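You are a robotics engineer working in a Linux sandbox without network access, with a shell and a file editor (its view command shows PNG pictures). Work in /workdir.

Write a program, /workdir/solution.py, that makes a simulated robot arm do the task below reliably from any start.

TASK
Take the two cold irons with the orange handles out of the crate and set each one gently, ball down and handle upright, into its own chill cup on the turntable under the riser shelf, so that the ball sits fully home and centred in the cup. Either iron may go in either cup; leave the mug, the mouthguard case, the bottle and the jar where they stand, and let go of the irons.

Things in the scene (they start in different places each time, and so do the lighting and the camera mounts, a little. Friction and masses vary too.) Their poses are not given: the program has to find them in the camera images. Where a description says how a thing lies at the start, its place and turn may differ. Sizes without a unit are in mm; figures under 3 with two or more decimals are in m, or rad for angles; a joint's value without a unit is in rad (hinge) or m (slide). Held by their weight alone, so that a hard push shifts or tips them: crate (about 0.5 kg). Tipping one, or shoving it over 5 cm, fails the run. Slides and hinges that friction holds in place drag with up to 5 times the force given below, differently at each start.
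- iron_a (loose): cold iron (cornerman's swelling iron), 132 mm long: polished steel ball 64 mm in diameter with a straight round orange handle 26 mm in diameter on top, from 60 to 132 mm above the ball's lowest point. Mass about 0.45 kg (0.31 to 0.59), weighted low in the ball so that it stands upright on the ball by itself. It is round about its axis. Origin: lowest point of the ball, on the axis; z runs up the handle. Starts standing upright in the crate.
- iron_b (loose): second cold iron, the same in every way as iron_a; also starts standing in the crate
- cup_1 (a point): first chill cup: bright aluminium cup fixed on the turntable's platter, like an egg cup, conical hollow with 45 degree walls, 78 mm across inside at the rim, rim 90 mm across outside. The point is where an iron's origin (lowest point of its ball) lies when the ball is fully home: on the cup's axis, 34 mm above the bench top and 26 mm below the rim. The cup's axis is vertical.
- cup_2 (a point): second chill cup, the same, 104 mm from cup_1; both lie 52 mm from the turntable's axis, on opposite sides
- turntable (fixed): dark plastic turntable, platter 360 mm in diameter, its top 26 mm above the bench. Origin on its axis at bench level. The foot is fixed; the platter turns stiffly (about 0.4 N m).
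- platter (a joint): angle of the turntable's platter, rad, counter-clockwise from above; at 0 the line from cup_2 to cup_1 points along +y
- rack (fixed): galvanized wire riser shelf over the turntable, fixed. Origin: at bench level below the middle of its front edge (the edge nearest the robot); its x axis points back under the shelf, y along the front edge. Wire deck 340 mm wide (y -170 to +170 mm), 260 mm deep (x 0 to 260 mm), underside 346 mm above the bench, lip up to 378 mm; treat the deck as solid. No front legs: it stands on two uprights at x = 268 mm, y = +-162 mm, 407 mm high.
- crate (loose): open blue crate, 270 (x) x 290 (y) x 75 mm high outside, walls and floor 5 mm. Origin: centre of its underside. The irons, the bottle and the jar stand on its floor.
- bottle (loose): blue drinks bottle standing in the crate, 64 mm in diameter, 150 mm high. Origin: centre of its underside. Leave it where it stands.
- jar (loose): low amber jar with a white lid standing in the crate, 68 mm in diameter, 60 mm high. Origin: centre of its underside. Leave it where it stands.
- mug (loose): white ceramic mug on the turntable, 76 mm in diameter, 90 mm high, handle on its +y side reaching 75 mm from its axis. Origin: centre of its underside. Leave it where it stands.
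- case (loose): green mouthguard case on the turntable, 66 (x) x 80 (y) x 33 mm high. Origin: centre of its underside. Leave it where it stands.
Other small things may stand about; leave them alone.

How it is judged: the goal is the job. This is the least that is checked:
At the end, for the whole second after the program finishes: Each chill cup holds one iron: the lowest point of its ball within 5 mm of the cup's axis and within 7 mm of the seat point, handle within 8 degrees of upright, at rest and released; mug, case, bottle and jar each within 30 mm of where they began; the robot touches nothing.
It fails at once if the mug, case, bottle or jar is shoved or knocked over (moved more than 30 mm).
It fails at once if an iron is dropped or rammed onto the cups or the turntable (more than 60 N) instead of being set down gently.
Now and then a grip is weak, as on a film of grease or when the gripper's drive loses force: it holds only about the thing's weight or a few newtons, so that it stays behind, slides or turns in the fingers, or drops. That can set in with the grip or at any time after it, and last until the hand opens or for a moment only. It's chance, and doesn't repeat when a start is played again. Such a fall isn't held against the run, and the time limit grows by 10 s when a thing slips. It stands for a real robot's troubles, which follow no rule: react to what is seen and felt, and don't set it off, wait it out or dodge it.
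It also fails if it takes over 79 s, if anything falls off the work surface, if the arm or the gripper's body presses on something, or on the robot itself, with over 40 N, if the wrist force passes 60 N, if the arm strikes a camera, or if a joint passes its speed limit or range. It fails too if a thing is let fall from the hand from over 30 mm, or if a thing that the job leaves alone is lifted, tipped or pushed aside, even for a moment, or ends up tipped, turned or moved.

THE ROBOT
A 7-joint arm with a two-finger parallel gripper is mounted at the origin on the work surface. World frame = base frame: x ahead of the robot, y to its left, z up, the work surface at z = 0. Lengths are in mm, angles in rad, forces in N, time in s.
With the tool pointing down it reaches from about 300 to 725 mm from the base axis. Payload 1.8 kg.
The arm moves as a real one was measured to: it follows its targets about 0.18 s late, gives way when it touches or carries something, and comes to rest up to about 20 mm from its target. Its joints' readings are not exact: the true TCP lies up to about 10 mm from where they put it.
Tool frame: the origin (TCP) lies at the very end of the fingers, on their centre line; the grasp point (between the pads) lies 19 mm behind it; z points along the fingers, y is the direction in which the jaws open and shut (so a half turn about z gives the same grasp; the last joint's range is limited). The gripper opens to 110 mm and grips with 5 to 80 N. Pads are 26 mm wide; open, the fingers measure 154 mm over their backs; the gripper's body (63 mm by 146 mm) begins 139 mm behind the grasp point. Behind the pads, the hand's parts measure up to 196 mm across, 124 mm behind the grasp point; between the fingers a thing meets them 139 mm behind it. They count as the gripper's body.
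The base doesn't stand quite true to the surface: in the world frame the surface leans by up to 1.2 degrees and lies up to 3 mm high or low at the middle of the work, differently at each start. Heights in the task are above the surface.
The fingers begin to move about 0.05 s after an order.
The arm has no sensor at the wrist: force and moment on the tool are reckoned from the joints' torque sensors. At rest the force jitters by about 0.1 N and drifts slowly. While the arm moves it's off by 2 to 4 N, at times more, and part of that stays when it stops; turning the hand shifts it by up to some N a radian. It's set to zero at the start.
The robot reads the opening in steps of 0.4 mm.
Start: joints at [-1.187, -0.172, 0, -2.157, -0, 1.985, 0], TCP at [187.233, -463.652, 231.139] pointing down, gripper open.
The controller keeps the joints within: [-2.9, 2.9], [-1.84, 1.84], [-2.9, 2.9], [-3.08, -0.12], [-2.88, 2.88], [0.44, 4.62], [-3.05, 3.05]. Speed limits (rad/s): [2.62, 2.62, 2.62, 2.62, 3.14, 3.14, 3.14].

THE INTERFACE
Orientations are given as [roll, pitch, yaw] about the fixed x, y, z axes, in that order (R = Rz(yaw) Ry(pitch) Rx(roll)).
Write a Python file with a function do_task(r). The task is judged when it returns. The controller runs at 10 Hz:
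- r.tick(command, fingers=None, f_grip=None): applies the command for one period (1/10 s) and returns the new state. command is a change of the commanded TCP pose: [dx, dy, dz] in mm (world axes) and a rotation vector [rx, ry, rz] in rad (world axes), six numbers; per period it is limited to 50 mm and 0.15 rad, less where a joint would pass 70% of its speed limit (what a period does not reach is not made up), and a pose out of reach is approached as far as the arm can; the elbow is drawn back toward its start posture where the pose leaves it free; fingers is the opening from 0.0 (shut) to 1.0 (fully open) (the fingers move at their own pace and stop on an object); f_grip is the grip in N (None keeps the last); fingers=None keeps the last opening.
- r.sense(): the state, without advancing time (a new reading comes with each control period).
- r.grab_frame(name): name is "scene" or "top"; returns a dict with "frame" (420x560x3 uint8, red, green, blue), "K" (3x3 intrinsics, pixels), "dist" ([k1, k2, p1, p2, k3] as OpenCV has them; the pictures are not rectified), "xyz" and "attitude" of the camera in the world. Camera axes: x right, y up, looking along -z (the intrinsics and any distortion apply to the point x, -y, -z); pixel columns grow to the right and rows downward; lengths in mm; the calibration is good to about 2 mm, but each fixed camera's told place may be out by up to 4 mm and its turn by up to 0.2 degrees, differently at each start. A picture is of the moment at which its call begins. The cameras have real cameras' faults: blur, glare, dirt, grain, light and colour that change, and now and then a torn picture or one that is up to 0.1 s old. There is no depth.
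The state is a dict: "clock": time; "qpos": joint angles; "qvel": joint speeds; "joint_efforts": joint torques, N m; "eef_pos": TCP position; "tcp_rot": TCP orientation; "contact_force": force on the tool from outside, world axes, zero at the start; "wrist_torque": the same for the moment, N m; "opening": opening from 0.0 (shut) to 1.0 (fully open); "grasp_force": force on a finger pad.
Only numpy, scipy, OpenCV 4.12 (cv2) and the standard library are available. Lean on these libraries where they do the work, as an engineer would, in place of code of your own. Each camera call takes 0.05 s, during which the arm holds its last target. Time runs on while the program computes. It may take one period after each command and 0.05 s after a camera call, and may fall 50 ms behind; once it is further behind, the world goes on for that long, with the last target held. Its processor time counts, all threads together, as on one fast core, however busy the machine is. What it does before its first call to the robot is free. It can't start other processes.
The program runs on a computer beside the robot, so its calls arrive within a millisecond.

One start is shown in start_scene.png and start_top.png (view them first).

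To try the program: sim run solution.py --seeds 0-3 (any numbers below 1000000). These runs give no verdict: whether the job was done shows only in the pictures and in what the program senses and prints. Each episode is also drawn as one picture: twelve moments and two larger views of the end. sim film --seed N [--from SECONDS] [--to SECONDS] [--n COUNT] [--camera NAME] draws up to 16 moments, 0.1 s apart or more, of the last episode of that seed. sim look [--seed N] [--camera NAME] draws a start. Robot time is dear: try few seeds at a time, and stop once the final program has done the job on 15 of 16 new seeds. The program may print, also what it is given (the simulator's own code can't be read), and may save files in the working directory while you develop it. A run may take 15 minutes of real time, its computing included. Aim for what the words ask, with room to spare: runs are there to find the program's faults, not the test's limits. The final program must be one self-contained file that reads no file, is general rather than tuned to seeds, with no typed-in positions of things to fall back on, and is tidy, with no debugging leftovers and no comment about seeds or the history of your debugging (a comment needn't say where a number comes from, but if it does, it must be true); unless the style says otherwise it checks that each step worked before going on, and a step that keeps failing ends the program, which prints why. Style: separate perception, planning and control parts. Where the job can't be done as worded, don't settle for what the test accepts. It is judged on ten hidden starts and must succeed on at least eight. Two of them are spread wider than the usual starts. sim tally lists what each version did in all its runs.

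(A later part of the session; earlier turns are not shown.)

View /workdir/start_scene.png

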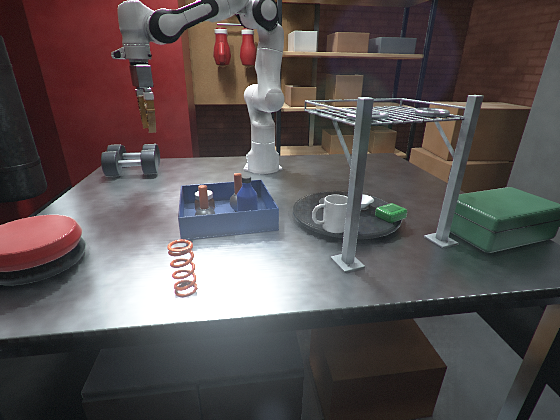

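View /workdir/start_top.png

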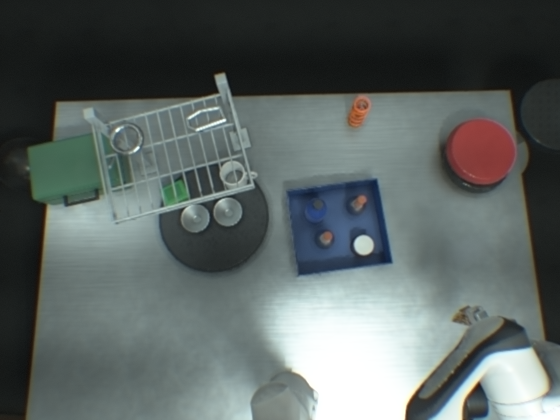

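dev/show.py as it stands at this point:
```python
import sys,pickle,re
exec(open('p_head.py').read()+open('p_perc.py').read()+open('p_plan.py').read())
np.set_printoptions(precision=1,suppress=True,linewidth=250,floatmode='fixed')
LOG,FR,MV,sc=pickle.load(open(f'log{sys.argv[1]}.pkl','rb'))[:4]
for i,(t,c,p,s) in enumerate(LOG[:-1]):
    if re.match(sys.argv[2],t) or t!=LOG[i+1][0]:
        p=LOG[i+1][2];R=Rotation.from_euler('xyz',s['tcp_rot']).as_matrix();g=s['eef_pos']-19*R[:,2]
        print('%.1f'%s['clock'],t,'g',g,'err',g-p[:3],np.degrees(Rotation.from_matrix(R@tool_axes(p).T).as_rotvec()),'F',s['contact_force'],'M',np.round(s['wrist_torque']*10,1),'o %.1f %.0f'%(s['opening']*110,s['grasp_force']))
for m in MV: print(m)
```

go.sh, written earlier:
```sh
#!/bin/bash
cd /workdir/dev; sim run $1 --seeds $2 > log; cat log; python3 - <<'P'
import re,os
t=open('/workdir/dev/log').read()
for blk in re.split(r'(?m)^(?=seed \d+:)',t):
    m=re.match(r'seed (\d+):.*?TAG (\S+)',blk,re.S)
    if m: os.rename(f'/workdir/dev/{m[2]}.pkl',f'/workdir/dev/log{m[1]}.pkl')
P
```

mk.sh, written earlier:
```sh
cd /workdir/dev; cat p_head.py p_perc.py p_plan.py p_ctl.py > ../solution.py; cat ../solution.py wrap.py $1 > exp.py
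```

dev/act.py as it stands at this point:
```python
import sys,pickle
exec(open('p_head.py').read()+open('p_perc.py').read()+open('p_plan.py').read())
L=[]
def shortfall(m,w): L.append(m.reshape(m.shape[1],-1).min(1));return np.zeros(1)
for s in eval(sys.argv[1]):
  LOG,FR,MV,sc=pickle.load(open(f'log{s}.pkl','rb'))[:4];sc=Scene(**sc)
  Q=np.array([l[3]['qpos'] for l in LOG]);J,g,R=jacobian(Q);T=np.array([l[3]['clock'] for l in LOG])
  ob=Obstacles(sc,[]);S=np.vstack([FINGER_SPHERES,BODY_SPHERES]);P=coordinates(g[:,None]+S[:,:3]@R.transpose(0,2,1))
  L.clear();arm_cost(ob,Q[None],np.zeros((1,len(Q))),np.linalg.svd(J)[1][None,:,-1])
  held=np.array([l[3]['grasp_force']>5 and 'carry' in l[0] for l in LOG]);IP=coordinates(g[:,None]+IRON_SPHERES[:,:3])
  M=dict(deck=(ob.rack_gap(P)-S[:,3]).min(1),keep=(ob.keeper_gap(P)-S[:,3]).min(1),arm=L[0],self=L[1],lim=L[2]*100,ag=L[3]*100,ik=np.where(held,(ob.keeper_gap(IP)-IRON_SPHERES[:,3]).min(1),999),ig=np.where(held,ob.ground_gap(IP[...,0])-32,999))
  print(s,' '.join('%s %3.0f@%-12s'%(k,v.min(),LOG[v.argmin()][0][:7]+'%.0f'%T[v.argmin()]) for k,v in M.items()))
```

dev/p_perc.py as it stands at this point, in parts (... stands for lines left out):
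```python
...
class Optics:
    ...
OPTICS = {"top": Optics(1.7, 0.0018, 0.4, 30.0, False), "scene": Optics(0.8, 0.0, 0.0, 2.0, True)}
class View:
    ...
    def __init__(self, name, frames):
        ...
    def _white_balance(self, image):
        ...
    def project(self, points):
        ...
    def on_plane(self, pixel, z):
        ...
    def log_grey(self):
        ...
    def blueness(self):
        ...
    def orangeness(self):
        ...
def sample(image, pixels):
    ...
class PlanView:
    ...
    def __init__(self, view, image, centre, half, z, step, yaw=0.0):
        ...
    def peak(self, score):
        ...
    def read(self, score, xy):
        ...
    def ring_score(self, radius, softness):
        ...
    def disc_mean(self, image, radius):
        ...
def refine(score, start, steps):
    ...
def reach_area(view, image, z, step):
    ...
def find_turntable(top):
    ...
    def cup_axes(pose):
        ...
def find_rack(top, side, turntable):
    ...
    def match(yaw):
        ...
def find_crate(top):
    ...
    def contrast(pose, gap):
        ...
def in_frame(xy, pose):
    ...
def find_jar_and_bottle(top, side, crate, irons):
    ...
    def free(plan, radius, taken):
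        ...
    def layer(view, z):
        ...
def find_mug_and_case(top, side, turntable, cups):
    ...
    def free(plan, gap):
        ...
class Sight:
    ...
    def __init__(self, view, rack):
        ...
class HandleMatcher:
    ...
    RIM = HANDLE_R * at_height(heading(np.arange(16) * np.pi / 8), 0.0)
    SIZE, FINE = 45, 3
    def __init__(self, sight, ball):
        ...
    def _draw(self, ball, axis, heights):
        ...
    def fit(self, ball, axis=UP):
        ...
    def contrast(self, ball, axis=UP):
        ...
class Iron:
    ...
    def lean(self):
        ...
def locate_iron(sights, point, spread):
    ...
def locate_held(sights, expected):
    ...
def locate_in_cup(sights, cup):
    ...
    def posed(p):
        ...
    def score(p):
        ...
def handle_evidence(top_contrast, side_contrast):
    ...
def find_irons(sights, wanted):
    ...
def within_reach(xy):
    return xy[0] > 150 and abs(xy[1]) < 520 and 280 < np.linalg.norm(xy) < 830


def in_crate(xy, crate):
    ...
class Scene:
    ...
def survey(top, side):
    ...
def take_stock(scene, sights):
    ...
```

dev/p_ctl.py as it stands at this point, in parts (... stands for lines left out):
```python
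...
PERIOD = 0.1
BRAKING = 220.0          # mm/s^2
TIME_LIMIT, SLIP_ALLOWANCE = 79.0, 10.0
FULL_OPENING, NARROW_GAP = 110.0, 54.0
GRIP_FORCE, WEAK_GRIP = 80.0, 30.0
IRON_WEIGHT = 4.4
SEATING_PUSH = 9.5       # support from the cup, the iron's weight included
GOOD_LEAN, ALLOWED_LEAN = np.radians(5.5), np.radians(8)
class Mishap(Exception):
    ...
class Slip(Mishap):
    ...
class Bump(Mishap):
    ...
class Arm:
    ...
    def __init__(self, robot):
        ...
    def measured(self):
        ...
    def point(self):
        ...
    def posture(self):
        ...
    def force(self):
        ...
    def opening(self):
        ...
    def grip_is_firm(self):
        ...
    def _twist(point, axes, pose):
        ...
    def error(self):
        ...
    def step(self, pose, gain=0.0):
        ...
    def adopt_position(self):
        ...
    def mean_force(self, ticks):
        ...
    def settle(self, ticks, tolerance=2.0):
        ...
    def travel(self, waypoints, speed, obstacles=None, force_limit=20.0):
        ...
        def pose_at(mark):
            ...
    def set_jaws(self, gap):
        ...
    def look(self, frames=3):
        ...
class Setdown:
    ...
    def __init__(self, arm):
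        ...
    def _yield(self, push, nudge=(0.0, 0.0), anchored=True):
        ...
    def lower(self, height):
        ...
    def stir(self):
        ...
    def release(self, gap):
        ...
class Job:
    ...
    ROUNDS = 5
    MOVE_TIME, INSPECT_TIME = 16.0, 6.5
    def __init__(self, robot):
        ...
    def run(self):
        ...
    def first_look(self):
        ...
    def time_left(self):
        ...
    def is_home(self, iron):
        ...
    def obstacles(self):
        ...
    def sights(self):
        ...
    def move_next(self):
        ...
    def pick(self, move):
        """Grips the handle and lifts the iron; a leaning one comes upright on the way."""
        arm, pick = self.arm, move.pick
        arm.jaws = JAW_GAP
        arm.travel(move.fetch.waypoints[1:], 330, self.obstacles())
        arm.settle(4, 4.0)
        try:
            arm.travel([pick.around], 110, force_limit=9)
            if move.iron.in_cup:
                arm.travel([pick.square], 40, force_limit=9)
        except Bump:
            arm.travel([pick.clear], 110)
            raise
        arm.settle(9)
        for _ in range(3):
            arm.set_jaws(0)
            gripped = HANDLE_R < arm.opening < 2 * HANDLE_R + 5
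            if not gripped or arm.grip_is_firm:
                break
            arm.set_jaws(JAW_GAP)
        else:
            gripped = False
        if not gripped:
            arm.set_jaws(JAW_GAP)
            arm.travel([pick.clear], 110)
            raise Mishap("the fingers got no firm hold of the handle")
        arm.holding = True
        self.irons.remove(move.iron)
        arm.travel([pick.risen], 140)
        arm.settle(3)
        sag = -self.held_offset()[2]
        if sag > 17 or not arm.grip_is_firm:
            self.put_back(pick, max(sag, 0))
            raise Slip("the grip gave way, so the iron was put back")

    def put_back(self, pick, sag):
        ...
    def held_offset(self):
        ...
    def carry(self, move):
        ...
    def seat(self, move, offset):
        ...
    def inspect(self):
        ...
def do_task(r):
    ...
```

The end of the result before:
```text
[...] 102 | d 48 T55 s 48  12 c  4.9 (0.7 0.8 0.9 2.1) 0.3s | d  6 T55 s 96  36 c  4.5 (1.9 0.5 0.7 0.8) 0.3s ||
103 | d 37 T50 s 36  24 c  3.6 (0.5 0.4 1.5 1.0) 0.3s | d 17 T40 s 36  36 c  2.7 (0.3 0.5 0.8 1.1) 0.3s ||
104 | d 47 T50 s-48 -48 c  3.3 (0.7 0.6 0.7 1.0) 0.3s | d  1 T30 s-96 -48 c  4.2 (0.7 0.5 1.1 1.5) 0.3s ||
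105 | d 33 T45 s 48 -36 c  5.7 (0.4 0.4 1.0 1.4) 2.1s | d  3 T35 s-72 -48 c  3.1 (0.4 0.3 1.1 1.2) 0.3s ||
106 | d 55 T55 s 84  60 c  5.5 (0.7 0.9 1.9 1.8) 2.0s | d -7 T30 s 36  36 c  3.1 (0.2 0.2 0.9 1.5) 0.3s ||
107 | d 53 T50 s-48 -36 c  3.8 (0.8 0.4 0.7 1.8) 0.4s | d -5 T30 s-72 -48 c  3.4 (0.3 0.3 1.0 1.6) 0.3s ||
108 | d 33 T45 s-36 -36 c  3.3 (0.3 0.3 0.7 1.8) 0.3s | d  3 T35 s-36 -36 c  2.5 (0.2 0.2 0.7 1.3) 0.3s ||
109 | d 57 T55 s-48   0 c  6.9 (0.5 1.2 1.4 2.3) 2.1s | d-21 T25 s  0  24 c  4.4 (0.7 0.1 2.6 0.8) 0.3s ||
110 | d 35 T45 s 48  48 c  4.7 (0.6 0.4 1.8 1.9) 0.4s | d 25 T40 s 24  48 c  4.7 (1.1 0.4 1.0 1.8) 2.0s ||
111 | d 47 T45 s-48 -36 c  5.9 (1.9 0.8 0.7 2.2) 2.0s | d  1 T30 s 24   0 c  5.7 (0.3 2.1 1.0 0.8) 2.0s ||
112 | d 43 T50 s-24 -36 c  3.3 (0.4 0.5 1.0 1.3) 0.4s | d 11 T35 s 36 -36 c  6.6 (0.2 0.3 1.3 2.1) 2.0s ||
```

```bash
cd /workdir/dev; python3 -c "
import pickle
F=pickle.load(open('log110.pkl','rb'))[1];print(F[0][2]['xyz'],F[5][2]['xyz'])"
cat > inj3.py <<'P'

_step=Arm.step;INJ=dict(n=0,t=0)
def step(s,pose,gain=0.0):
    tag=_tag()
    if INJ['n']==0 and s.holding and WHEN(s,tag): INJ['n']=1;print('   INJECT at',np.round(s.point),s.state['clock'])
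    if 0<INJ['n']<=HOLD:
        INJ['n']+=1;j=s.jaws;s.jaws=34
        try: return _step(s,pose,gain)
        finally: s.jaws=j
    return _step(s,pose,gain)
Arm.step=step
P
(cat inj3.py; echo "HOLD=9;WHEN=lambda s,t: t=='1pick'") > inj3a.py
(cat inj3.py; echo "HOLD=3;WHEN=lambda s,t: t=='1carry' and distance(s.point[:2],MV[-1].iron.point[:2])>190") > inj3b.py
sh mk.sh inj3a.py; ./go.sh exp.py 113 | grep -v -E 'TAG|printed'; sh mk.sh inj3b.py; ./go.sh exp.py 114-116 | grep -v -E 'TAG|printed'
```

```text
[ 309.12062189   -9.36946073 1231.9496057 ] [1487.38524506 -134.85765127  480.12123726]
seed 113: ran (63.67 s, 5.47 s of it while the program computed)
  peaks (forces smoothed over 0.04 s; joint_speed as a share of its limit): {'wrist_N': 7.26, 'joint_speed': 0.46}
    0.5 move T40 sw -24 -48 cost 9.8 (1.9 3.4 1.2 2.0) [ 588. -112.    9.] [440. 231.]
       INJECT at [ 593. -110.  108.] 9.0333
    10.1 s: the iron left the fingers; looking again
       13.2 stock [([590.0, -112.0, 5.0], [0.0, 0.0], 1.85, False), ([684.0, -100.0, 12.0], [0.0, 0.0], 1.84, False)]
       13.8 stock [([590.0, -112.0, 6.0], [0.0, 0.0], 1.89, False), ([683.0, -100.0, 11.0], [0.0, 0.0], 1.79, False)]
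    13.8 move T40 sw -24 -48 cost 9.8 (1.9 3.4 1.2 2.0) [ 590. -112.    6.] [440. 231.]
       offset [-2.2  0.8  3.9]
       offset [-2.1 -0.   1.9]
       stir 1.1 at [1.7 3.6 1.7]
    36.3 move T30 sw -24 -48 cost 5.1 (0.2 0.8 1.2 1.8) [ 683. -100.   11.] [416. 332.]
       offset [0. 0. 0.]
       offset [-2.2 -1.9 -1. ]
       stir 0.1 at [-2.8  3.5  8.1]
       62.2 stock [([416.0, 332.0, 34.0], [-2.8, -0.7], 2.47, True), ([440.0, 231.0, 34.0], [1.0, 1.1], 2.25, True)]
    both irons stand in the cups, seen to lean 2.9 and 1.5 degrees
seed 113 drawn, picture: /workdir/dev/pics/film_55_113.png
1 run
seed 114: ran (27.02 s, 4.32 s of it while the program computed)
  peaks (forces smoothed over 0.04 s; joint_speed as a share of its limit): {'wrist_N': 6.62, 'joint_speed': 0.37}
    0.5 move T45 sw 36 36 cost 10.0 (3.2 1.4 2.6 2.1) [410. 141.   4.] [ 472. -157.]
       offset [-5.7  3.8  1.2]
       INJECT at [294. -23. 230.] 14.8667
    15.4 s: the iron left the fingers; looking again
       19.3 stock [([519.0, 261.0, 4.0], [0.0, 0.0], 1.86, False)]
       19.9 stock [([519.0, 261.0, 4.0], [0.0, 0.0], 1.86, False)]
       20.4 stock [([519.0, 261.0, 5.0], [0.0, 0.0], 1.86, False)]
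       21.0 stock [([519.0, 261.0, 3.0], [0.0, 0.0], 1.85, False)]
       21.5 stock [([519.0, 261.0, 4.0], [0.0, 0.0], 1.84, False)]
       22.1 stock [([519.0, 261.0, 4.0], [0.0, 0.0], 1.83, False)]
       22.6 stock [([519.0, 261.0, 4.0], [0.0, 0.0], 1.84, False)]
       23.2 stock [([519.0, 261.0, 4.0], [0.0, 0.0], 1.89, False)]
       23.8 stock [([519.0, 261.0, 4.0], [0.0, 0.0], 1.84, False)]
       24.3 stock [([520.0, 261.0, 4.0], [0.0, 0.0], 1.87, False)]
       24.9 stock [([519.0, 261.0, 4.0], [0.0, 0.0], 1.84, False)]
       25.4 stock [([519.0, 261.0, 4.0], [0.0, 0.0], 1.85, False)]
    giving up: an iron is nowhere to be seen within reach
seed 115: ran (61.12 s, 2.62 s of it while the program computed)
  peaks (forces smoothed over 0.04 s; joint_speed as a share of its limit): {'wrist_N': 9.37, 'joint_speed': 0.45}
    0.5 move T40 sw 36 36 cost 3.7 (0.3 0.4 1.7 1.3) [470. 337.   4.] [ 529. -131.]
       offset [-3.8  0.8 -0.4]
       INJECT at [410. 141. 201.] 12.1
    12.6 s: the iron left the fingers; looking again
       15.7 stock [([559.0, 396.0, 2.0], [0.0, 0.0], 1.89, False), ([386.0, 105.0, 5.0], [0.0, 0.0], 1.37, False)]
       16.2 stock [([559.0, 396.0, 3.0], [0.0, 0.0], 1.84, False), ([387.0, 103.0, 2.0], [0.0, 0.0], 1.65, False)]
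       16.8 stock [([559.0, 396.0, 2.0], [0.0, 0.0], 1.84, False), ([386.0, 103.0, 2.0], [0.0, 0.0], 1.65, False)]
    16.8 move T40 sw 60 36 cost 2.3 (0.4 0.4 0.6 0.8) [386. 103.   2.] [ 529. -131.]
       offset [-3.6  2.1 -2.2]
       offset [-3.7  3.1 -2.1]
       stir 0.5 at [ 2.9 -2.7  4.8]
    34.9 move T50 sw 24 36 cost 4.2 (0.5 0.4 1.2 2.0) [559. 396.   2.] [ 550. -232.]
       offset [-2.7  0.4 -0.6]
       offset [-0.3  3.4  3.6]
       stir 0.4 at [ 0.6 -1.4 -1.4]
       59.7 stock [([550.0, -232.0, 34.0], [0.4, -0.1], 1.77, True), ([529.0, -131.0, 34.0], [0.3, -1.2], 1.56, True)]
    both irons stand in the cups, seen to lean 0.4 and 1.2 degrees
seed 116: ran (80.24 s, 2.34 s of it while the program computed)
  peaks (forces smoothed over 0.04 s; joint_speed as a share of its limit): {'wrist_N': 9.77, 'joint_speed': 0.42}
    0.5 move T40 sw -60 -24 cost 3.7 (0.5 0.6 0.8 1.5) [ 500. -134.    5.] [644. 323.]
       offset [-3.6 -1.8 -3.7]
       INJECT at [562.  51. 249.] 10.5333
    11.0 s: the iron left the fingers; looking again
       14.5 stock [([535.0, 65.0, -0.0], [0.0, 0.0], 2.57, False), ([501.0, -34.0, 5.0], [0.0, 0.0], 2.57, False)]
       15.0 stock [([536.0, 65.0, -0.0], [0.0, 0.0], 2.56, False), ([500.0, -34.0, 5.0], [0.0, 0.0], 2.52, False)]
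    15.0 move T45 sw -60 -36 cost 2.9 (0.5 0.3 1.2 0.7) [536.  65.  -0.] [644. 323.]
       offset [-3.  -0.6 -0.3]
       offset [-3.6  4.  -0.3]
       stir -0.1 at [12.4 -4.2  2.6]
    34.7 move T40 sw -84 -24 cost 3.6 (0.5 0.6 0.8 1.2) [500. -34.   5.] [639. 219.]
       offset [-4.6  1.3 -1.7]
       offset [-8.9 -1.8 -0.7]
       stir 5.3 at [ 3.8 -2.3  2.9]
       stir 0.2 at [ 2.3 -2.9  2.7]
       59.2 stock [([644.0, 323.0, 34.0], [5.6, -0.6], 2.42, True), ([639.0, 219.0, 34.0], [1.4, 0.6], 1.56, True)]
       59.8 stock [([644.0, 323.0, 34.0], [6.0, -0.5], 2.41, True), ([639.0, 219.0, 34.0], [1.6, 0.7], 1.55, True)]
    59.8 move T45 sw -36 -36 cost 1.8 (0.4 0.3 0.9 0.2) [644. 323.  34.] [644. 323.]
       offset [-6.3  3.1  4. ]
       offset [-5.8  2.1  1.4]
       stir 0.1 at [ 5.6 -0.7  0.9]
       78.8 stock [([644.0, 323.0, 34.0], [0.8, 2.0], 2.51, True), ([639.0, 219.0, 34.0], [1.6, 0.7], 1.56, True)]
    both irons stand in the cups, seen to lean 2.2 and 1.7 degrees
seed 114 drawn, picture: /workdir/dev/pics/film_58_114.png
seed 115 drawn, picture: /workdir/dev/pics/film_58_115.png
seed 116 drawn, picture: /workdir/dev/pics/film_58_116.png
3 run
```

```bash
cd /workdir/dev; python3 show.py 116 '^2seat' | awk '$1>17 && $1<36'
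```

View /workdir/dev/pics/film_58_114.png

```text
19.0 2pick g [538.2  68.8 219.9] err [ 2.0  4.0 -3.1] [ 0.3 -0.3 -0.0] F [-0.0  0.8  0.6] M [13.7  9.9 -0.3] o 65.9 0
19.4 2pick.settle g [541.5  63.3 219.6] err [ 5.4 -1.4 -3.4] [ 0.2 -0.3 -0.9] F [-0.8  0.7  1.2] M [14.1  9.6  0.3] o 65.9 0
20.7 2pick g [535.8  61.6 110.4] err [-0.4 -3.1  7.6] [-0.7  0.1 -0.5] F [ 0.4 -0.3  0.9] M [15.5 10.6 -0.1] o 65.9 0
21.6 2pick.settle g [536.9  63.5  98.8] err [ 0.8 -1.2 -4.0] [-0.2  0.0 -0.2] F [ 0.3 -0.4  0.9] M [11.8 10.6 -1.8] o 65.9 0
22.2 2pick.set_jaw g [540.3  71.2 102.4] err [ 4.1  6.5 -0.4] [ 0.6 -0.6  0.6] F [-0.3  1.0  2.7] M [16.6 13.8 -0.9] o 22.4 79
23.4 2pick g [537.0  65.3 220.0] err [ 0.9  0.6 -3.0] [ 0.8 -0.8  0.3] F [ 0.4 -0.2 -3.4] M [21.5 16.1 -0.1] o 22.4 79
23.7 2pick.settle g [534.9  63.2 226.4] err [-1.2 -1.5  3.4] [ 0.6 -0.5  0.2] F [-0.5  0.1 -4.8] M [22.6 16.4  0.1] o 22.4 79
25.5 2carry g [598.8 207.8 194.4] err [-2.7 -5.1 -1.2] [-0.2  0.4 -1.0] F [-0.0  0.8 -5.0] M [13.8 23.7  0.4] o 22.4 79
25.8 2carry.settle g [602.1 216.2 193.7] err [ 0.5  3.3 -1.8] [-0.3  0.2  0.3] F [-0.5  1.5 -3.9] M [13.0 24.9 -0.5] o 22.4 79
27.5 2carry g [623.9 305.4 179.6] err [-0.4 -7.8  0.4] [ 0.1  0.2 -1.1] F [-0.8  1.0 -4.2] M [ 6.1 27.0  0.0] o 22.4 79
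27.6 2seat g [624.9 311.3 178.5] err [-3.0 -2.7  2.0] [ 0.1  0.2 -0.2] F [-0.8  0.8 -3.7] M [ 6.2 27.7  0.3] o 22.4 79
27.7 2seat g [626.3 314.9 177.4] err [-6.2 -0.3  4.5] [0.1 0.1 0.2] F [-2.1  0.0 -3.2] M [ 6.2 27.8  0.8] o 22.4 79
27.8 2seat g [629.0 316.3 175.7] err [-8.1 -0.1  6.4] [0.0 0.1 0.4] F [-2.1  0.1 -3.3] M [ 5.6 27.5  0.6] o 22.4 79
27.9 2seat g [633.0 316.6 173.0] err [-8.8 -1.0  7.4] [-0.1  0.1  0.4] F [-1.8  1.6 -3.2] M [ 4.8 27.8 -1.1] o 22.4 79
28.0 2seat g [637.6 316.6 169.5] err [-8.4 -2.0  7.3] [-0.2  0.1  0.4] F [-1.4  1.0 -3.7] M [ 4.9 27.2 -1.0] o 22.4 79
28.1 2seat g [642.5 316.9 165.5] err [-4.8 -2.0  4.2] [-0.2  0.2  0.4] F [-1.3  0.4 -4.4] M [ 5.0 26.4 -0.4] o 22.4 79
28.2 2seat.settle g [646.6 317.6 161.6] err [-0.7 -1.3  0.4] [-0.3  0.2  0.4] F [-1.0  1.5 -4.1] M [ 4.8 26.8 -1.1] o 22.4 79
28.3 2seat.settle g [649.2 318.4 158.8] err [ 1.9 -0.5 -2.4] [-0.4  0.3  0.4] F [-0.0  2.4 -5.0] M [ 4.5 26.9 -1.9] o 22.4 79
28.4 2seat.settle g [650.5 319.4 157.6] err [ 3.2  0.5 -3.6] [-0.4  0.3  0.5] F [-0.5  1.2 -4.2] M [ 5.0 27.4 -0.8] o 22.4 79
28.5 2seat.settle g [650.8 320.4 157.9] err [ 3.6  1.5 -3.4] [-0.5  0.2  0.5] F [-0.7  1.1 -4.1] M [ 5.1 27.5 -0.8] o 22.4 79
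28.6 2seat.settle g [651.0 321.3 158.6] err [ 3.7  2.4 -2.7] [-0.5  0.1  0.6] F [-0.6  1.3 -3.8] M [ 5.2 27.6 -0.7] o 22.4 79
28.7 2seat g [651.0 321.8 159.0] err [ 3.8  2.9 -2.2] [-0.6  0.0  0.7] F [-0.9  1.8 -4.2] M [ 4.9 27.1 -1.3] o 22.4 79
28.8 2seat g [651.1 321.9 159.2] err [ 3.8  3.0 -2.1] [-0.6 -0.0  0.7] F [-0.6  1.9 -4.5] M [ 4.6 27.2 -1.4] o 22.4 79
28.9 2seat g [651.2 321.8 159.3] err [ 4.0  2.9 -1.9] [-0.6 -0.1  0.7] F [-0.6  2.1 -4.7] M [ 4.8 27.0 -1.5] o 22.4 79
29.0 2seat.lower g [651.4 321.7 159.5] err [4.2 2.8 0.7] [-0.6 -0.1  0.7] F [-0.6  1.7 -4.8] M [ 4.8 26.9 -1.3] o 22.4 79
29.1 2seat.lower g [651.6 321.6 159.6] err [4.4 2.7 3.3] [-0.7 -0.1  0.7] F [-0.8  1.6 -4.5] M [ 4.8 27.0 -1.3] o 22.4 79
29.2 2seat.lower g [651.8 321.4 159.6] err [4.5 2.5 5.8] [-0.7 -0.2  0.7] F [-0.5  1.6 -4.4] M [ 4.8 26.7 -1.3] o 22.4 79
29.3 2seat.lower g [651.8 321.3 158.7] err [4.5 2.4 7.5] [-0.7 -0.1  0.7] F [-1.0  1.5 -4.6] M [ 4.9 26.5 -1.0] o 22.4 79
29.4 2seat.lower g [651.7 321.3 156.9] err [4.4 2.4 8.1] [-0.6 -0.1  0.7] F [-0.3  1.1 -4.1] M [ 5.1 27.2 -0.7] o 22.4 79
29.5 2seat.lower g [651.5 321.2 154.3] err [4.2 2.3 8.1] [-0.5 -0.1  0.6] F [ 0.1  1.7 -3.6] M [ 4.7 27.8 -1.4] o 22.4 79
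29.6 2seat.lower g [651.2 321.2 151.5] err [4.0 2.3 7.7] [-0.5 -0.1  0.5] F [ 0.6  1.3 -3.8] M [ 4.9 28.5 -1.2] o 22.4 79
29.7 2seat.lower g [651.0 321.1 148.8] err [3.7 2.2 7.5] [-0.4 -0.1  0.4] F [ 0.2  1.8 -3.5] M [ 4.9 28.5 -1.5] o 22.4 79
29.8 2seat.lower g [650.8 321.0 146.2] err [3.5 2.1 7.5] [-0.4 -0.1  0.3] F [-0.3  1.9 -4.1] M [ 4.7 27.8 -1.5] o 22.4 79
29.9 2seat.lower g [650.9 320.8 144.5] err [3.6 1.9 8.2] [-0.3 -0.2  0.3] F [ 0.6  2.5 -2.4] M [ 4.4 21.9 -1.1] o 22.4 79
30.0 2seat.lower g [651.5 320.3 143.9] err [ 4.2  1.4 10.1] [-0.3 -0.4  0.2] F [ 0.2  2.2 -2.3] M [ 4.4 23.4 -1.4] o 22.4 79
30.1 2seat.lower g [651.9 320.0 143.2] err [ 4.6  1.1 11.9] [-0.2 -0.5  0.2] F [ 0.1  1.8 -1.8] M [ 4.4 21.1 -0.7] o 22.4 79
30.2 2seat.lower g [652.2 319.8 142.6] err [ 5.5  1.4 13.8] [-0.1 -0.6  0.2] F [ 0.2  1.7 -1.6] M [ 4.5 18.5 -0.2] o 22.4 79
30.3 2seat.lower g [652.6 319.7 142.1] err [ 6.3  1.8 15.8] [-0.1 -0.8  0.2] F [ 0.5  2.1 -1.5] M [ 4.4 16.4 -0.0] o 22.4 79
30.4 2seat.lower g [652.9 319.6 141.5] err [ 7.1  2.1 17.8] [-0.0 -0.9  0.2] F [ 1.1  2.2 -0.4] M [ 4.6 14.8  0.3] o 22.4 79
30.5 2seat.lower g [653.2 319.5 141.0] err [ 7.7  2.2 19.7] [ 0.0 -1.0  0.2] F [2.2 2.4 0.3] M [ 5.0 12.8  0.8] o 22.4 79
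30.6 2seat.lower g [653.5 319.4 140.6] err [ 7.6  2.4 21.4] [ 0.1 -1.0  0.2] F [2.4 2.7 1.2] M [ 5.0 10.8  1.0] o 22.4 79
30.7 2seat.lower g [653.7 319.4 140.3] err [ 7.4  2.3 22.9] [ 0.1 -1.1  0.2] F [2.2 2.9 1.9] M [5.3 8.6 1.6] o 22.4 79
30.8 2seat.lower g [653.9 319.3 140.2] err [ 7.0  2.2 24.1] [ 0.2 -1.1  0.2] F [1.8 2.6 1.9] M [5.4 7.7 2.1] o 22.4 79
30.9 2seat.lower g [654.2 319.3 139.9] err [ 7.0  2.2 25.3] [ 0.2 -1.1  0.3] F [1.7 2.5 2.1] M [5.1 6.9 2.0] o 22.4 79
31.0 2seat.lower g [654.7 319.4 139.7] err [ 7.1  2.3 26.4] [ 0.2 -1.1  0.3] F [0.8 2.1 2.9] M [4.2 6.8 1.6] o 22.4 79
31.1 2seat.lower g [654.9 319.4 139.6] err [ 7.2  2.5 27.2] [ 0.2 -1.1  0.3] F [-0.2  2.0  3.8] M [3.1 7.5 0.5] o 22.4 79
31.2 2seat.lower g [655.0 319.4 139.6] err [ 7.3  2.5 27.7] [ 0.2 -1.1  0.3] F [-0.1  2.1  3.7] M [3.1 7.7 0.4] o 22.4 79
31.3 2seat.stir g [655.1 319.4 139.5] err [ 4.4  0.9 28.3] [ 0.1 -1.1  0.3] F [-0.5  2.0  4.0] M [2.9 8.5 0.0] o 22.4 79
31.4 2seat.stir g [655.5 319.6 139.5] err [ 5.5 -1.5 28.7] [ 0.1 -1.1  0.2] F [-2.4  1.0  5.5] M [-0.4 10.7 -2.7] o 22.4 79
31.5 2seat.stir g [655.6 319.8 139.4] err [ 8.5 -1.7 28.4] [ 0.2 -1.1  0.1] F [-2.8  0.1  6.9] M [-5.5 10.5 -6.2] o 22.4 79
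31.6 2seat.stir g [655.4 319.8 139.4] err [11.2 -0.5 27.6] [ 0.3 -1.0  0.0] F [-1.8 -0.1  6.6] M [-6.5  8.1 -6.6] o 22.4 79
31.7 2seat.stir g [655.4 319.8 139.4] err [13.1  1.8 26.9] [ 0.4 -1.0 -0.1] F [-1.2  0.0  6.5] M [-5.9  8.1 -6.5] o 22.4 79
31.8 2seat.stir g [655.4 319.6 139.5] err [13.6  4.7 26.2] [ 0.4 -1.0 -0.1] F [-1.1  0.2  5.9] M [-4.2  9.0 -4.9] o 22.4 79
31.9 2seat.stir g [655.4 319.4 139.4] err [13.0  7.4 25.8] [ 0.4 -1.0 -0.2] F [-1.6  0.9  6.4] M [-1.2  9.0 -2.4] o 22.4 79
32.0 2seat.stir g [655.5 319.0 139.4] err [11.3  9.2 25.2] [ 0.5 -1.0 -0.3] F [-2.0  1.9  6.9] M [ 1.1  7.3 -0.7] o 22.4 79
32.1 2seat.stir g [655.6 318.8 139.4] err [ 8.9  9.5 24.3] [ 0.5 -0.9 -0.3] F [-2.1  2.2  7.1] M [2.5 7.6 0.1] o 22.4 79
32.2 2seat.stir g [655.9 318.6 139.5] err [ 6.8  8.3 23.5] [ 0.6 -0.7 -0.3] F [-1.9  2.8  5.9] M [3.9 9.1 0.7] o 22.4 79
32.3 2seat.stir g [656.1 318.6 139.6] err [ 6.7  5.3 23.1] [ 0.7 -0.4 -0.3] F [-1.1  2.5  4.1] M [ 5.3 10.8  1.8] o 22.4 79
32.4 2seat.stir g [656.0 318.7 139.6] err [10.0  3.6 23.6] [ 0.7 -0.1 -0.3] F [0.1 2.7 2.2] M [5.7 9.7 1.9] o 22.4 79
32.5 2seat.release g [655.9 318.8 139.6] err [ 9.2  3.2 22.6] [ 0.7 -0.0 -0.3] F [1.0 2.3 2.7] M [3.9 7.2 0.6] o 22.4 79
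32.6 2seat.release g [655.8 319.0 139.7] err [ 8.0  2.9 21.4] [ 0.6  0.0 -0.2] F [1.6 2.5 1.9] M [4.4 7.9 0.5] o 22.4 79
32.7 2seat.release g [655.9 319.1 139.7] err [ 6.9  2.6 20.5] [ 0.6  0.1 -0.2] F [1.7 2.6 1.7] M [4.2 9.2 0.1] o 22.4 79
32.8 2seat.release g [656.2 319.1 139.7] err [ 6.0  2.3 19.7] [ 0.5  0.3 -0.2] F [1.1 2.2 1.8] M [ 3.7 10.4 -0.0] o 22.4 79
32.9 2seat.release g [656.6 319.2 139.7] err [ 5.4  2.2 18.9] [ 0.5  0.4 -0.1] F [0.4 2.2 2.2] M [ 2.9 12.2 -0.8] o 22.4 79
33.0 2seat.release g [656.7 319.3 139.7] err [ 4.7  2.0 17.9] [ 0.4  0.5 -0.1] F [-0.2  2.3  1.5] M [ 2.6 12.9 -1.4] o 22.4 79
33.1 2seat.release g [656.9 319.5 139.7] err [ 4.4  1.8 17.2] [ 0.3  0.5 -0.1] F [-0.6  1.8  0.9] M [ 2.3 13.3 -1.5] o 22.4 79
33.2 2seat.release g [657.0 319.5 139.7] err [ 4.3  1.9 16.8] [ 0.3  0.6 -0.0] F [-0.7  1.7  1.0] M [ 2.0 14.2 -1.8] o 22.4 79
33.3 2seat.release.set_jaw g [657.0 319.7 139.7] err [ 4.3  2.0 16.8] [ 0.2  0.6 -0.0] F [-1.5  1.7  1.1] M [ 2.5 16.4 -1.6] o 31.5 0
33.4 2seat.release.set_jaw g [656.6 320.3 139.6] err [ 3.8  2.6 16.6] [0.2 0.6 0.0] F [-1.3  1.2  1.2] M [ 3.0 16.8 -1.0] o 59.9 0
33.5 2seat.release.set_jaw g [656.2 320.9 139.4] err [ 3.4  3.2 16.4] [0.2 0.6 0.0] F [-1.1  1.1  0.6] M [ 3.2 16.6 -0.9] o 65.2 0
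33.6 2seat.release.set_jaw g [656.0 321.1 139.2] err [ 3.3  3.4 16.3] [0.2 0.6 0.0] F [-0.8  0.8  1.2] M [ 3.2 17.0 -0.4] o 65.9 0
33.7 2seat.release.set_jaw g [656.0 321.0 139.2] err [0.0 0.0 0.0] [0.2 0.6 0.0] F [-0.9  0.9  1.3] M [ 3.1 17.2 -0.7] o 65.9 0
33.8 2seat g [656.1 320.8 139.2] err [ 3.2 -0.8 -3.1] [0.2 0.6 0.0] F [-1.0  0.7  1.7] M [ 3.0 17.4 -0.7] o 65.9 0
33.9 2seat g [655.9 321.3 139.3] err [ 9.3 -1.6 -9.4] [0.2 0.6 0.0] F [-0.5  1.2  2.0] M [ 2.5 17.9 -1.3] o 65.9 0
34.0 2seat g [654.6 323.7 139.4] err [ 15.7  -0.6 -17.1] [0.3 0.7 0.2] F [-0.0  1.2  0.9] M [ 2.3 17.8 -1.6] o 65.9 0
34.1 2seat g [652.5 328.9 142.0] err [ 21.2   3.2 -22.3] [0.5 0.6 0.4] F [-1.1  1.7 -0.1] M [ 2.4 17.1 -1.9] o 65.9 0
34.2 2seat g [649.7 335.0 148.6] err [ 26.1   8.0 -23.4] [0.8 0.4 0.7] F [0.4 0.8 0.3] M [ 3.2 17.2 -0.1] o 65.9 0
34.3 2seat g [644.9 338.6 157.8] err [ 29.0  10.4 -22.0] [0.8 0.1 0.8] F [-0.2  1.6 -0.2] M [ 2.8 16.2 -0.7] o 65.9 0
34.4 2seat g [637.8 340.2 168.1] err [ 29.6  10.9 -19.4] [ 0.7 -0.1  0.7] F [ 0.0  1.0 -0.5] M [ 3.0 15.8 -0.4] o 65.9 0
34.5 2seat g [629.0 340.7 178.7] err [ 27.3  10.6 -15.5] [ 0.7 -0.3  0.6] F [0.2 1.7 1.0] M [ 2.7 17.3 -1.2] o 65.9 0
34.6 2seat g [619.4 340.6 188.7] err [ 22.4   9.7 -10.4] [ 0.6 -0.3  0.5] F [-0.4  1.2  1.2] M [ 3.0 17.1 -0.7] o 65.9 0
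34.7 2seat g [610.1 339.7 197.1] err [15.3  8.6 -4.1] [ 0.5 -0.3  0.4] F [-0.9  1.0  0.7] M [ 2.9 16.4 -0.6] o 65.9 0
```

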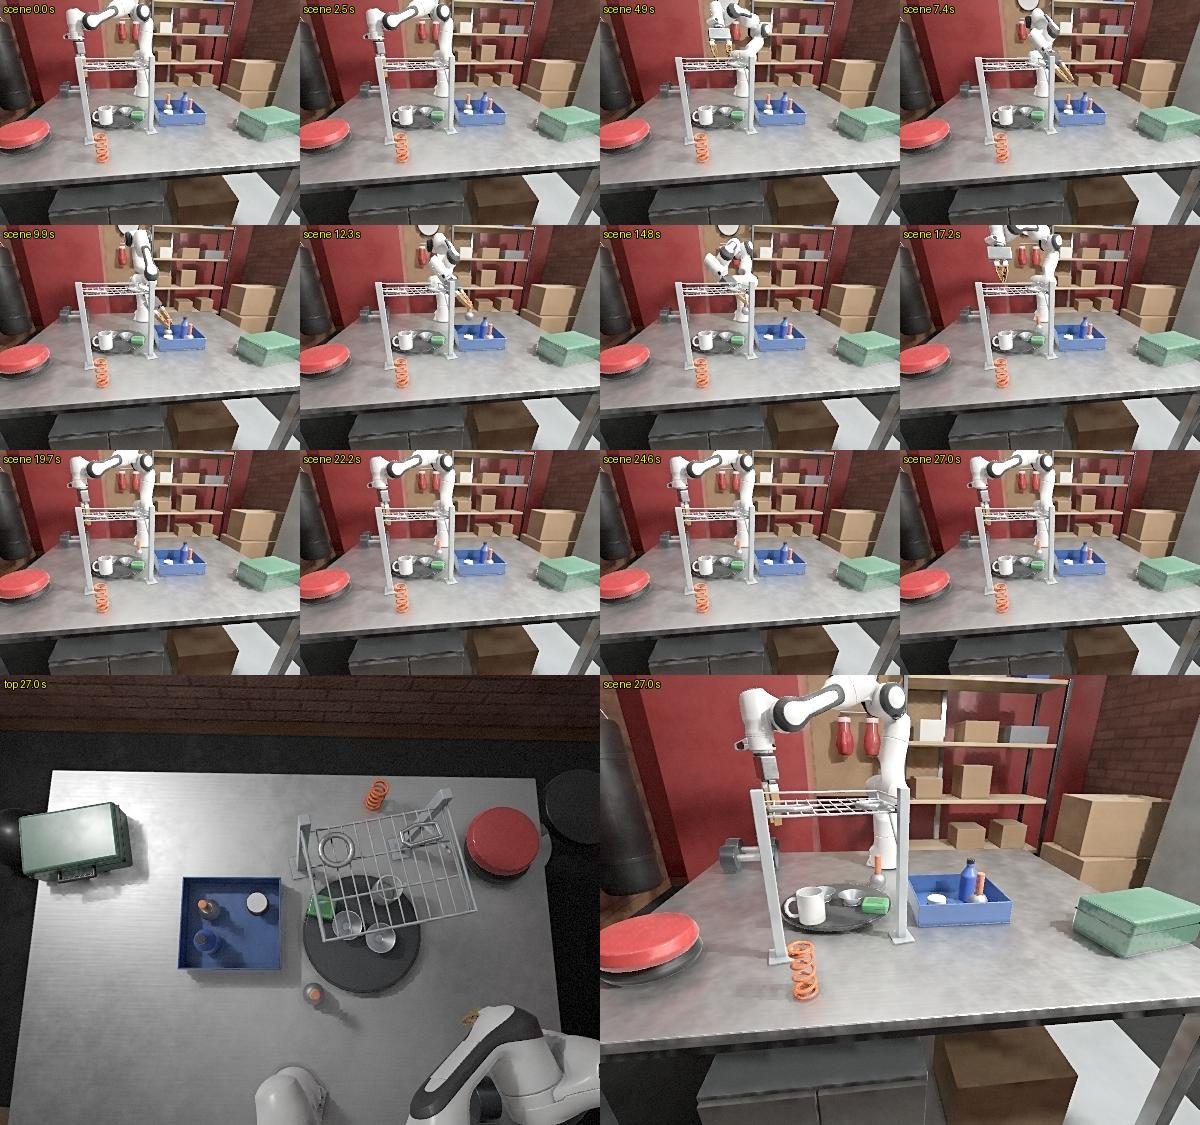

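```bash
cd /workdir/dev; python3 show.py 116 '^2pick' | awk '$1>20.2 && $1<22.7' | cut -c1-200; cat > pk.py <<'P'
import sys,pickle
exec(open('p_head.py').read()+open('p_perc.py').read()+open('p_plan.py').read())
np.set_printoptions(precision=1,suppress=True,linewidth=250,floatmode='fixed')
for s in eval(sys.argv[1]):
    LOG,FR,MV,sc=pickle.load(open(f'log{s}.pkl','rb'))[:4]
    G=np.array([l[3]['eef_pos']-19*Rotation.from_euler('xyz',l[3]['tcp_rot']).as_matrix()[:,2] for l in LOG])
    for k in range(1,len(MV)+1):
        ii=[i for i,l in enumerate(LOG) if l[0]==f'{k}pick.set_jaw']
        if not ii: continue
        A=tool_axes(LOG[ii[0]][2]);B=np.column_stack([at_height(heading(LOG[ii[0]][2][3]),0.),A[:,1],UP]);P=LOG[ii[0]][2][:3]
        n=0
        while LOG[ii[0]-1-n][0].endswith('settle'): n+=1
        print(s,k,'n',n,'start',(G[ii[0]-1]-P)@B,'close',(G[ii[4]]-P)@B,'end',(G[ii[-1]]-P)@B,'op %.1f'%(LOG[ii[-1]][3]['opening']*110))
P
python3 pk.py 'list(range(109,114))+[115,116]'
```

```text
20.3 2pick g [535.5  60.0 156.9] err [-0.6 -4.7 24.4] [-1.3  0.0 -0.9] F [-0.1  0.6  2.0] M [15.6 10.7 -0.2] o 65.9 0
20.4 2pick g [535.8  60.4 144.3] err [-0.4 -4.3 22.8] [-1.1  0.1 -0.8] F [-0.3  1.0  1.2] M [14.7 10.0 -0.4] o 65.9 0
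20.5 2pick g [536.0  60.8 132.2] err [-0.1 -3.9 20.0] [-1.0  0.0 -0.7] F [-0.3  0.3  1.3] M [15.1 10.2  0.1] o 65.9 0
20.6 2pick g [536.1  61.2 120.8] err [ 0.0 -3.5 15.3] [-0.9  0.0 -0.6] F [-0.9  0.7  1.4] M [15.1 10.2  0.3] o 65.9 0
20.7 2pick g [535.8  61.6 110.4] err [-0.4 -3.1  7.6] [-0.7  0.1 -0.5] F [ 0.4 -0.3  0.9] M [15.5 10.6 -0.1] o 65.9 0
20.8 2pick.settle g [535.0  61.8 102.4] err [-1.1 -2.9 -0.4] [-0.6  0.3 -0.5] F [ 0.3 -0.1  0.4] M [15.3 10.5 -0.1] o 65.9 0
20.9 2pick.settle g [534.5  62.2  97.9] err [-1.7 -2.5 -5.0] [-0.5  0.4 -0.4] F [ 0.0 -0.3  0.6] M [15.0 10.3  0.1] o 65.9 0
21.0 2pick.settle g [534.7  62.2  97.2] err [-1.5 -2.5 -5.6] [-0.5  0.4 -0.3] F [ 0.7 -0.7  1.8] M [12.7  9.8 -0.9] o 65.9 0
21.1 2pick.settle g [534.9  62.3  97.1] err [-1.2 -2.4 -5.7] [-0.5  0.3 -0.3] F [-0.1 -0.6  1.2] M [12.3 10.7 -1.6] o 65.9 0
21.2 2pick.settle g [535.1  62.4  97.0] err [-1.0 -2.3 -5.8] [-0.5  0.3 -0.3] F [-0.1 -0.9  1.6] M [11.4 10.2 -1.4] o 65.9 0
21.3 2pick.settle g [535.3  62.4  97.0] err [-0.8 -2.3 -5.8] [-0.4  0.3 -0.3] F [-0.2 -1.0  1.9] M [11.4 10.7 -1.8] o 65.9 1
21.4 2pick.settle g [535.7  62.6  97.3] err [-0.4 -2.1 -5.6] [-0.4  0.3 -0.3] F [ 0.2 -0.8  1.5] M [11.6 11.1 -2.3] o 65.9 1
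21.5 2pick.settle g [536.2  62.9  97.8] err [ 0.1 -1.8 -5.0] [-0.3  0.2 -0.2] F [-0.3 -0.6  1.3] M [11.7 10.8 -1.6] o 65.9 0
21.6 2pick.settle g [536.9  63.5  98.8] err [ 0.8 -1.2 -4.0] [-0.2  0.0 -0.2] F [ 0.3 -0.4  0.9] M [11.8 10.6 -1.8] o 65.9 0
21.7 2pick.set_jaw g [537.6  64.0 100.1] err [ 1.5 -0.7 -2.7] [-0.1 -0.1 -0.1] F [-0.2 -1.9  1.8] M [ 5.1 12.9 -7.1] o 60.3 1
21.8 2pick.set_jaw g [538.5  63.9 101.6] err [ 2.3 -0.8 -1.2] [-0.0 -0.3 -0.2] F [0.9 0.1 0.4] M [11.7  9.2 -0.9] o 50.8 0
21.9 2pick.set_jaw g [539.1  66.2 102.2] err [ 2.9  1.4 -0.6] [ 0.2 -0.4  0.1] F [0.6 0.5 0.7] M [14.5 10.4 -0.2] o 40.6 0
22.0 2pick.set_jaw g [539.4  68.2 102.2] err [ 3.3  3.5 -0.6] [ 0.3 -0.5  0.3] F [3.9 1.8 0.8] M [19.8 -0.2  7.5] o 30.8 13
22.1 2pick.set_jaw g [540.3  71.0 102.4] err [ 4.2  6.3 -0.5] [ 0.6 -0.6  0.5] F [-2.7  1.5  4.3] M [14.1 20.3 -5.6] o 22.4 79
22.2 2pick.set_jaw g [540.3  71.2 102.4] err [ 4.1  6.5 -0.4] [ 0.6 -0.6  0.6] F [-0.3  1.0  2.7] M [16.6 13.8 -0.9] o 22.4 79
22.3 2pick g [540.3  71.0 102.5] err [ 4.2  6.3 -4.8] [ 0.5 -0.6  0.6] F [-0.3  1.4  1.6] M [19.5 15.7 -0.9] o 22.4 79
22.4 2pick g [540.3  71.1 102.5] err [  4.2   6.4 -13.8] [ 0.5 -0.6  0.6] F [0.1 1.3 0.5] M [21.6 16.1 -0.1] o 22.4 79
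22.5 2pick g [539.9  71.2 102.8] err [  3.8   6.5 -27.0] [ 0.7 -0.6  0.4] F [-0.1  0.5 -2.9] M [25.6 17.3  1.5] o 22.4 79
22.6 2pick g [539.1  71.1 104.8] err [  2.9   6.4 -39.0] [ 1.0 -0.4 -0.0] F [ 0.2  0.3 -5.3] M [23.8 18.0 -0.6] o 22.4 79
109 1 n 9 start [ 2.2 -1.3 -1.2] close [ 2.0 -3.3  0.1] end [ 2.3 -3.1  0.1] op 22.4
109 2 n 9 start [ 2.5  0.1 -4.1] close [ 4.0 -0.4  0.1] end [ 4.0 -0.4  0.1] op 22.8
110 1 n 9 start [ 1.1  2.6 -2.7] close [ 1.5  4.2 -0.6] end [ 1.7  4.1 -0.5] op 22.4
110 2 n 9 start [ 2.7  2.1 -5.0] close [ 2.6  2.6 -4.9] end [ 2.7  2.5 -4.9] op 19.6
111 1 n 6 start [ 0.4  0.4 -2.0] close [-0.5  1.2 -0.5] end [-0.5  1.1 -0.5] op 22.1
111 2 n 6 start [ 0.7 -0.8 -1.5] close [-0.3  0.5  0.2] end [-0.3 -0.1  0.3] op 22.4
112 1 n 9 start [ 3.2 -2.5 -5.0] close [ 4.3 -2.0 -2.6] end [ 4.3 -2.0 -2.6] op 22.4
112 2 n 9 start [ 0.4 -1.9 -4.2] close [ 2.4 -1.0 -1.4] end [ 2.5 -1.2 -1.2] op 22.4
113 1 n 9 start [ 2.6 -4.4 -4.5] close [ 3.1 -4.0 -3.7] end [ 3.1 -4.0 -3.7] op 22.4
113 2 n 9 start [ 3.6 -1.8 -3.9] close [ 3.8 -2.5 -2.8] end [ 3.8 -2.3 -2.8] op 22.4
113 3 n 9 start [ 1.1 -0.0 -3.7] close [ 2.9 -0.0 -1.0] end [ 3.0  0.5 -1.1] op 22.4
115 1 n 9 start [ 2.6  1.7 -1.4] close [ 3.0  1.6 -1.4] end [ 3.2  1.3 -1.4] op 22.4
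115 2 n 9 start [-1.1  2.8 -2.4] close [-2.4  6.8  0.5] end [-2.4  6.9  0.6] op 22.4
115 3 n 9 start [ 2.9  2.3 -1.6] close [ 3.3  2.4 -1.4] end [ 3.3  2.4 -1.4] op 22.4
116 1 n 9 start [-0.7 -2.6 -4.6] close [ 0.4 -4.9 -0.1] end [ 0.6 -4.3 -0.2] op 22.4
116 2 n 9 start [ 1.5  0.1 -4.0] close [-2.5 -7.1 -0.5] end [-2.7 -7.2 -0.4] op 22.4
116 3 n 9 start [ 0.1 -2.9 -3.0] close [-0.6 -4.0 -0.3] end [-0.3 -3.2 -0.2] op 22.4
116 4 n 9 start [ 4.5 -4.0 -1.6] close [ 6.0 -2.7 -0.5] end [ 6.1 -2.5 -0.5] op 22.4
```

```bash
cd /workdir/dev; python3 - <<'P'
t=open('p_perc.py').read()
t=t.replace("return xy[0] > 150 and abs(xy[1]) < 520 and 280 < np.linalg.norm(xy) < 830","return xy[0] > 100 and abs(xy[1]) < 520 and 190 < np.linalg.norm(xy) < 830")
open('p_perc.py','w').write(t)
t=open('p_ctl.py').read()
t=t.replace('''            raise Slip("the grip gave way, so the iron was put back")''','''            raise Slip("the handle slid in the fingers") if sag > 17 else Mishap("the grip went weak")''')
open('p_ctl.py','w').write(t)
P
(cat inj3.py; echo "HOLD=3;WHEN=lambda s,t: t=='2carry' and distance(s.point[:2],MV[-1].cup)<112") > inj3c.py
cat > inj4.py <<'P'

_g=Arm.grip_is_firm.fget
Arm.grip_is_firm=property(lambda s: _g(s) and not (_tag()=='1pick' and s.holding))
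P
sh mk.sh inj3b.py; ./go.sh exp.py 114 | grep -v -E 'TAG|printed'; sh mk.sh inj3c.py; ./go.sh exp.py 117-119 | grep -v -E 'TAG|printed';sh mk.sh inj4.py; ./go.sh exp.py 120 | grep -v -E 'TAG|printed'
```

```text
seed 114: ran (68.43 s, 4.62 s of it while the program computed)
  peaks (forces smoothed over 0.04 s; joint_speed as a share of its limit): {'wrist_N': 11.19, 'joint_speed': 0.41}
    0.5 move T45 sw 36 36 cost 10.0 (3.2 1.4 2.6 2.1) [410. 141.   4.] [ 472. -157.]
       offset [-5.3  3.8  0.7]
       INJECT at [294. -23. 230.] 14.6167
    15.1 s: the iron left the fingers; looking again
       19.0 stock [([273.0, -55.0, 2.0], [0.0, 0.0], 2.2, False), ([520.0, 261.0, 4.0], [0.0, 0.0], 1.86, False)]
       19.6 stock [([273.0, -55.0, 2.0], [0.0, 0.0], 2.14, False), ([519.0, 261.0, 4.0], [0.0, 0.0], 1.85, False)]
    19.6 move T50 sw 84 48 cost 3.4 (0.6 0.5 1.2 0.7) [273. -55.   2.] [ 472. -157.]
       offset [-4.3  2.8  1.2]
       offset [-5.4  3.4 -1. ]
       stir 0.2 at [5.7 2.1 5.6]
    39.4 move T30 sw 96 48 cost 4.8 (1.3 0.3 1.2 1.7) [519. 261.   4.] [ 437. -255.]
       offset [-0.5 -2.2  2.2]
       offset [-8.9  0.4  3.2]
       stir -0.0 at [17.1  2.7  4.1]
       67.0 stock [([437.0, -255.0, 34.0], [2.0, 0.8], 2.12, True), ([472.0, -157.0, 34.0], [-0.3, 0.2], 1.88, True)]
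    both irons stand in the cups, seen to lean 2.1 and 0.4 degrees
seed 114 drawn, picture: /workdir/dev/pics/film_59_114.png
1 run
seed 117: ran (61.34 s, 1.74 s of it while the program computed)
  peaks (forces smoothed over 0.04 s; joint_speed as a share of its limit): {'wrist_N': 8.0, 'joint_speed': 0.41}
    0.5 move T40 sw -48 -36 cost 3.1 (0.4 0.4 0.7 1.4) [ 558. -208.    1.] [636. 174.]
       offset [-4.   1.9 -1.6]
       offset [-7.7 -1.3 -1.1]
       stir 3.4 at [ 7.6 -0.1  5.1]
       stir 0.0 at [ 5.7 -0.2  5.1]
    21.4 move T40 sw -72 -36 cost 3.2 (0.4 0.3 0.9 1.5) [ 444. -224.    1.] [635. 278.]
       offset [-5.3  0.9 -1.4]
       offset [-2.  -0.2  1.6]
       INJECT at [546. 218. 194.] 35.1
    35.6 s: the iron left the fingers; looking again
       39.3 stock [([636.0, 174.0, 34.0], [2.4, 0.9], 2.18, True), ([557.0, 235.0, 32.0], [0.0, 0.0], 2.03, False)]
       39.8 stock [([636.0, 174.0, 34.0], [2.4, 0.9], 2.12, True), ([557.0, 235.0, 31.0], [0.0, 0.0], 1.99, False)]
    39.8 move T40 sw -48 -36 cost 1.9 (0.3 0.3 0.9 0.3) [557. 235.  31.] [635. 278.]
       offset [-1.9 -2.3  4. ]
       offset [-3.9 -2.3  3.4]
       stir 0.2 at [ 1.5 -1.1  4.3]
       59.9 stock [([635.0, 278.0, 34.0], [1.7, -0.4], 2.13, True), ([636.0, 174.0, 34.0], [2.5, 0.8], 2.11, True)]
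    both irons stand in the cups, seen to lean 1.7 and 2.6 degrees
seed 118: ran (61.7 s, 3.1 s of it while the program computed)
  peaks (forces smoothed over 0.04 s; joint_speed as a share of its limit): {'wrist_N': 7.25, 'joint_speed': 0.39}
    0.5 move T55 sw 48 24 cost 5.9 (0.8 2.0 1.5 1.4) [403. 182.   5.] [ 502. -287.]
       offset [-1.7  3.6  4. ]
       offset [-1.5  3.1  2.3]
       stir 0.2 at [ 0.7 -2.3 -5.6]
    24.1 move T45 sw 36 48 cost 3.3 (0.4 0.5 1.0 1.4) [495. 143.   5.] [ 463. -190.]
       offset [-1.9  3.6  2.4]
       offset [-4.7  3.8  0.4]
       INJECT at [ 386. -112.  199.] 36.0417
    36.5 s: the iron left the fingers; looking again
       40.3 stock [([502.0, -287.0, 34.0], [-0.7, 3.5], 2.53, True), ([398.0, -119.0, 6.0], [0.0, 0.0], 1.56, False)]
       40.8 stock [([502.0, -287.0, 34.0], [-0.7, 3.2], 2.58, True), ([398.0, -120.0, 6.0], [0.0, 0.0], 1.56, False)]
    40.8 move T45 sw 60 48 cost 2.5 (0.4 0.5 1.2 0.3) [ 398. -120.    6.] [ 463. -190.]
       offset [-0.8  1.2 -0.4]
       offset [-1.1  2.   0.1]
       60.2 stock [([463.0, -190.0, 34.0], [-1.3, -0.9], 2.56, True), ([502.0, -287.0, 34.0], [-0.7, 3.4], 2.56, True)]
    both irons stand in the cups, seen to lean 1.6 and 3.5 degrees
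seed 119: ran (65.16 s, 5.86 s of it while the program computed)
  peaks (forces smoothed over 0.04 s; joint_speed as a share of its limit): {'wrist_N': 8.7, 'joint_speed': 0.75}
    0.5 move T50 sw 36 -48 cost 9.5 (0.7 1.6 0.9 2.8) [ 536. -225.    4.] [512. 177.]
       offset [-1.5  3.1  3. ]
       offset [-7.1  0.6  2.1]
       stir -0.1 at [ 8.7 -2.4  4.7]
    21.3 move T25 sw -12 -36 cost 12.5 (0.1 1.5 4.5 3.8) [ 628. -241.    4.] [460. 267.]
       offset [0. 0. 0.]
       offset [-1.7  3.   1.6]
       INJECT at [425. 161. 216.] 35.3583
    35.9 s: the iron left the fingers; looking again
       39.5 stock [([512.0, 177.0, 34.0], [1.8, 1.3], 2.52, True), ([420.0, 165.0, 30.0], [0.0, 0.0], 2.42, False)]
       40.0 stock [([512.0, 177.0, 34.0], [2.1, 1.3], 2.53, True), ([420.0, 165.0, 30.0], [0.0, 0.0], 2.42, False)]
    40.0 move T55 sw -72 -60 cost 9.4 (0.9 0.6 4.0 1.9) [420. 165.  30.] [460. 267.]
       offset [-2.3 -0.8  1.6]
       offset [-3.1  1.4  3.1]
       stir 0.3 at [-0.5 -0.8  4.7]
       63.7 stock [([512.0, 177.0, 34.0], [2.1, 1.3], 2.58, True), ([460.0, 267.0, 34.0], [-0.7, 0.3], 2.38, True)]
    both irons stand in the cups, seen to lean 2.5 and 0.8 degrees
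seed 117 drawn, picture: /workdir/dev/pics/film_62_117.png
seed 118 drawn, picture: /workdir/dev/pics/film_62_118.png
seed 119 drawn, picture: /workdir/dev/pics/film_62_119.png
3 run
seed 120: ran (66.29 s, 3.49 s of it while the program computed)
  peaks (forces smoothed over 0.04 s; joint_speed as a share of its limit): {'wrist_N': 7.03, 'joint_speed': 0.41}
    0.5 move T45 sw -36 -36 cost 4.7 (1.4 0.6 0.9 1.7) [ 658. -164.    2.] [631. 216.]
       offset [-1.4 -1.1  1.9]
    15.0 s: the grip went weak; looking again
       18.2 stock [([633.0, -60.0, 1.0], [0.0, 0.0], 2.05, False), ([655.0, -168.0, 2.0], [0.0, 0.0], 1.99, False)]
       18.8 stock [([633.0, -60.0, 1.0], [0.0, 0.0], 2.08, False), ([655.0, -168.0, 2.0], [0.0, 0.0], 2.0, False)]
    18.8 move T45 sw -36 -36 cost 4.5 (1.2 0.6 0.9 1.7) [ 655. -168.    2.] [631. 216.]
       offset [-1.6 -1.9  1.5]
       offset [-1.6 -4.4 -1.4]
       stir 0.1 at [ 3.3 10.6 -7.1]
    39.4 move T35 sw -24 -36 cost 4.8 (1.5 0.5 0.8 1.9) [633. -60.   1.] [616. 319.]
       offset [-0.9 -2.4  0.1]
       offset [-2.4 -2.6  0.7]
       stir 0.2 at [ 3.7 11.  -6.3]
       64.8 stock [([616.0, 319.0, 34.0], [1.6, 1.3], 2.56, True), ([631.0, 216.0, 34.0], [0.1, 2.1], 2.46, True)]
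    both irons stand in the cups, seen to lean 2.1 and 2.1 degrees
seed 120 drawn, picture: /workdir/dev/pics/film_63_120.png
1 run
```

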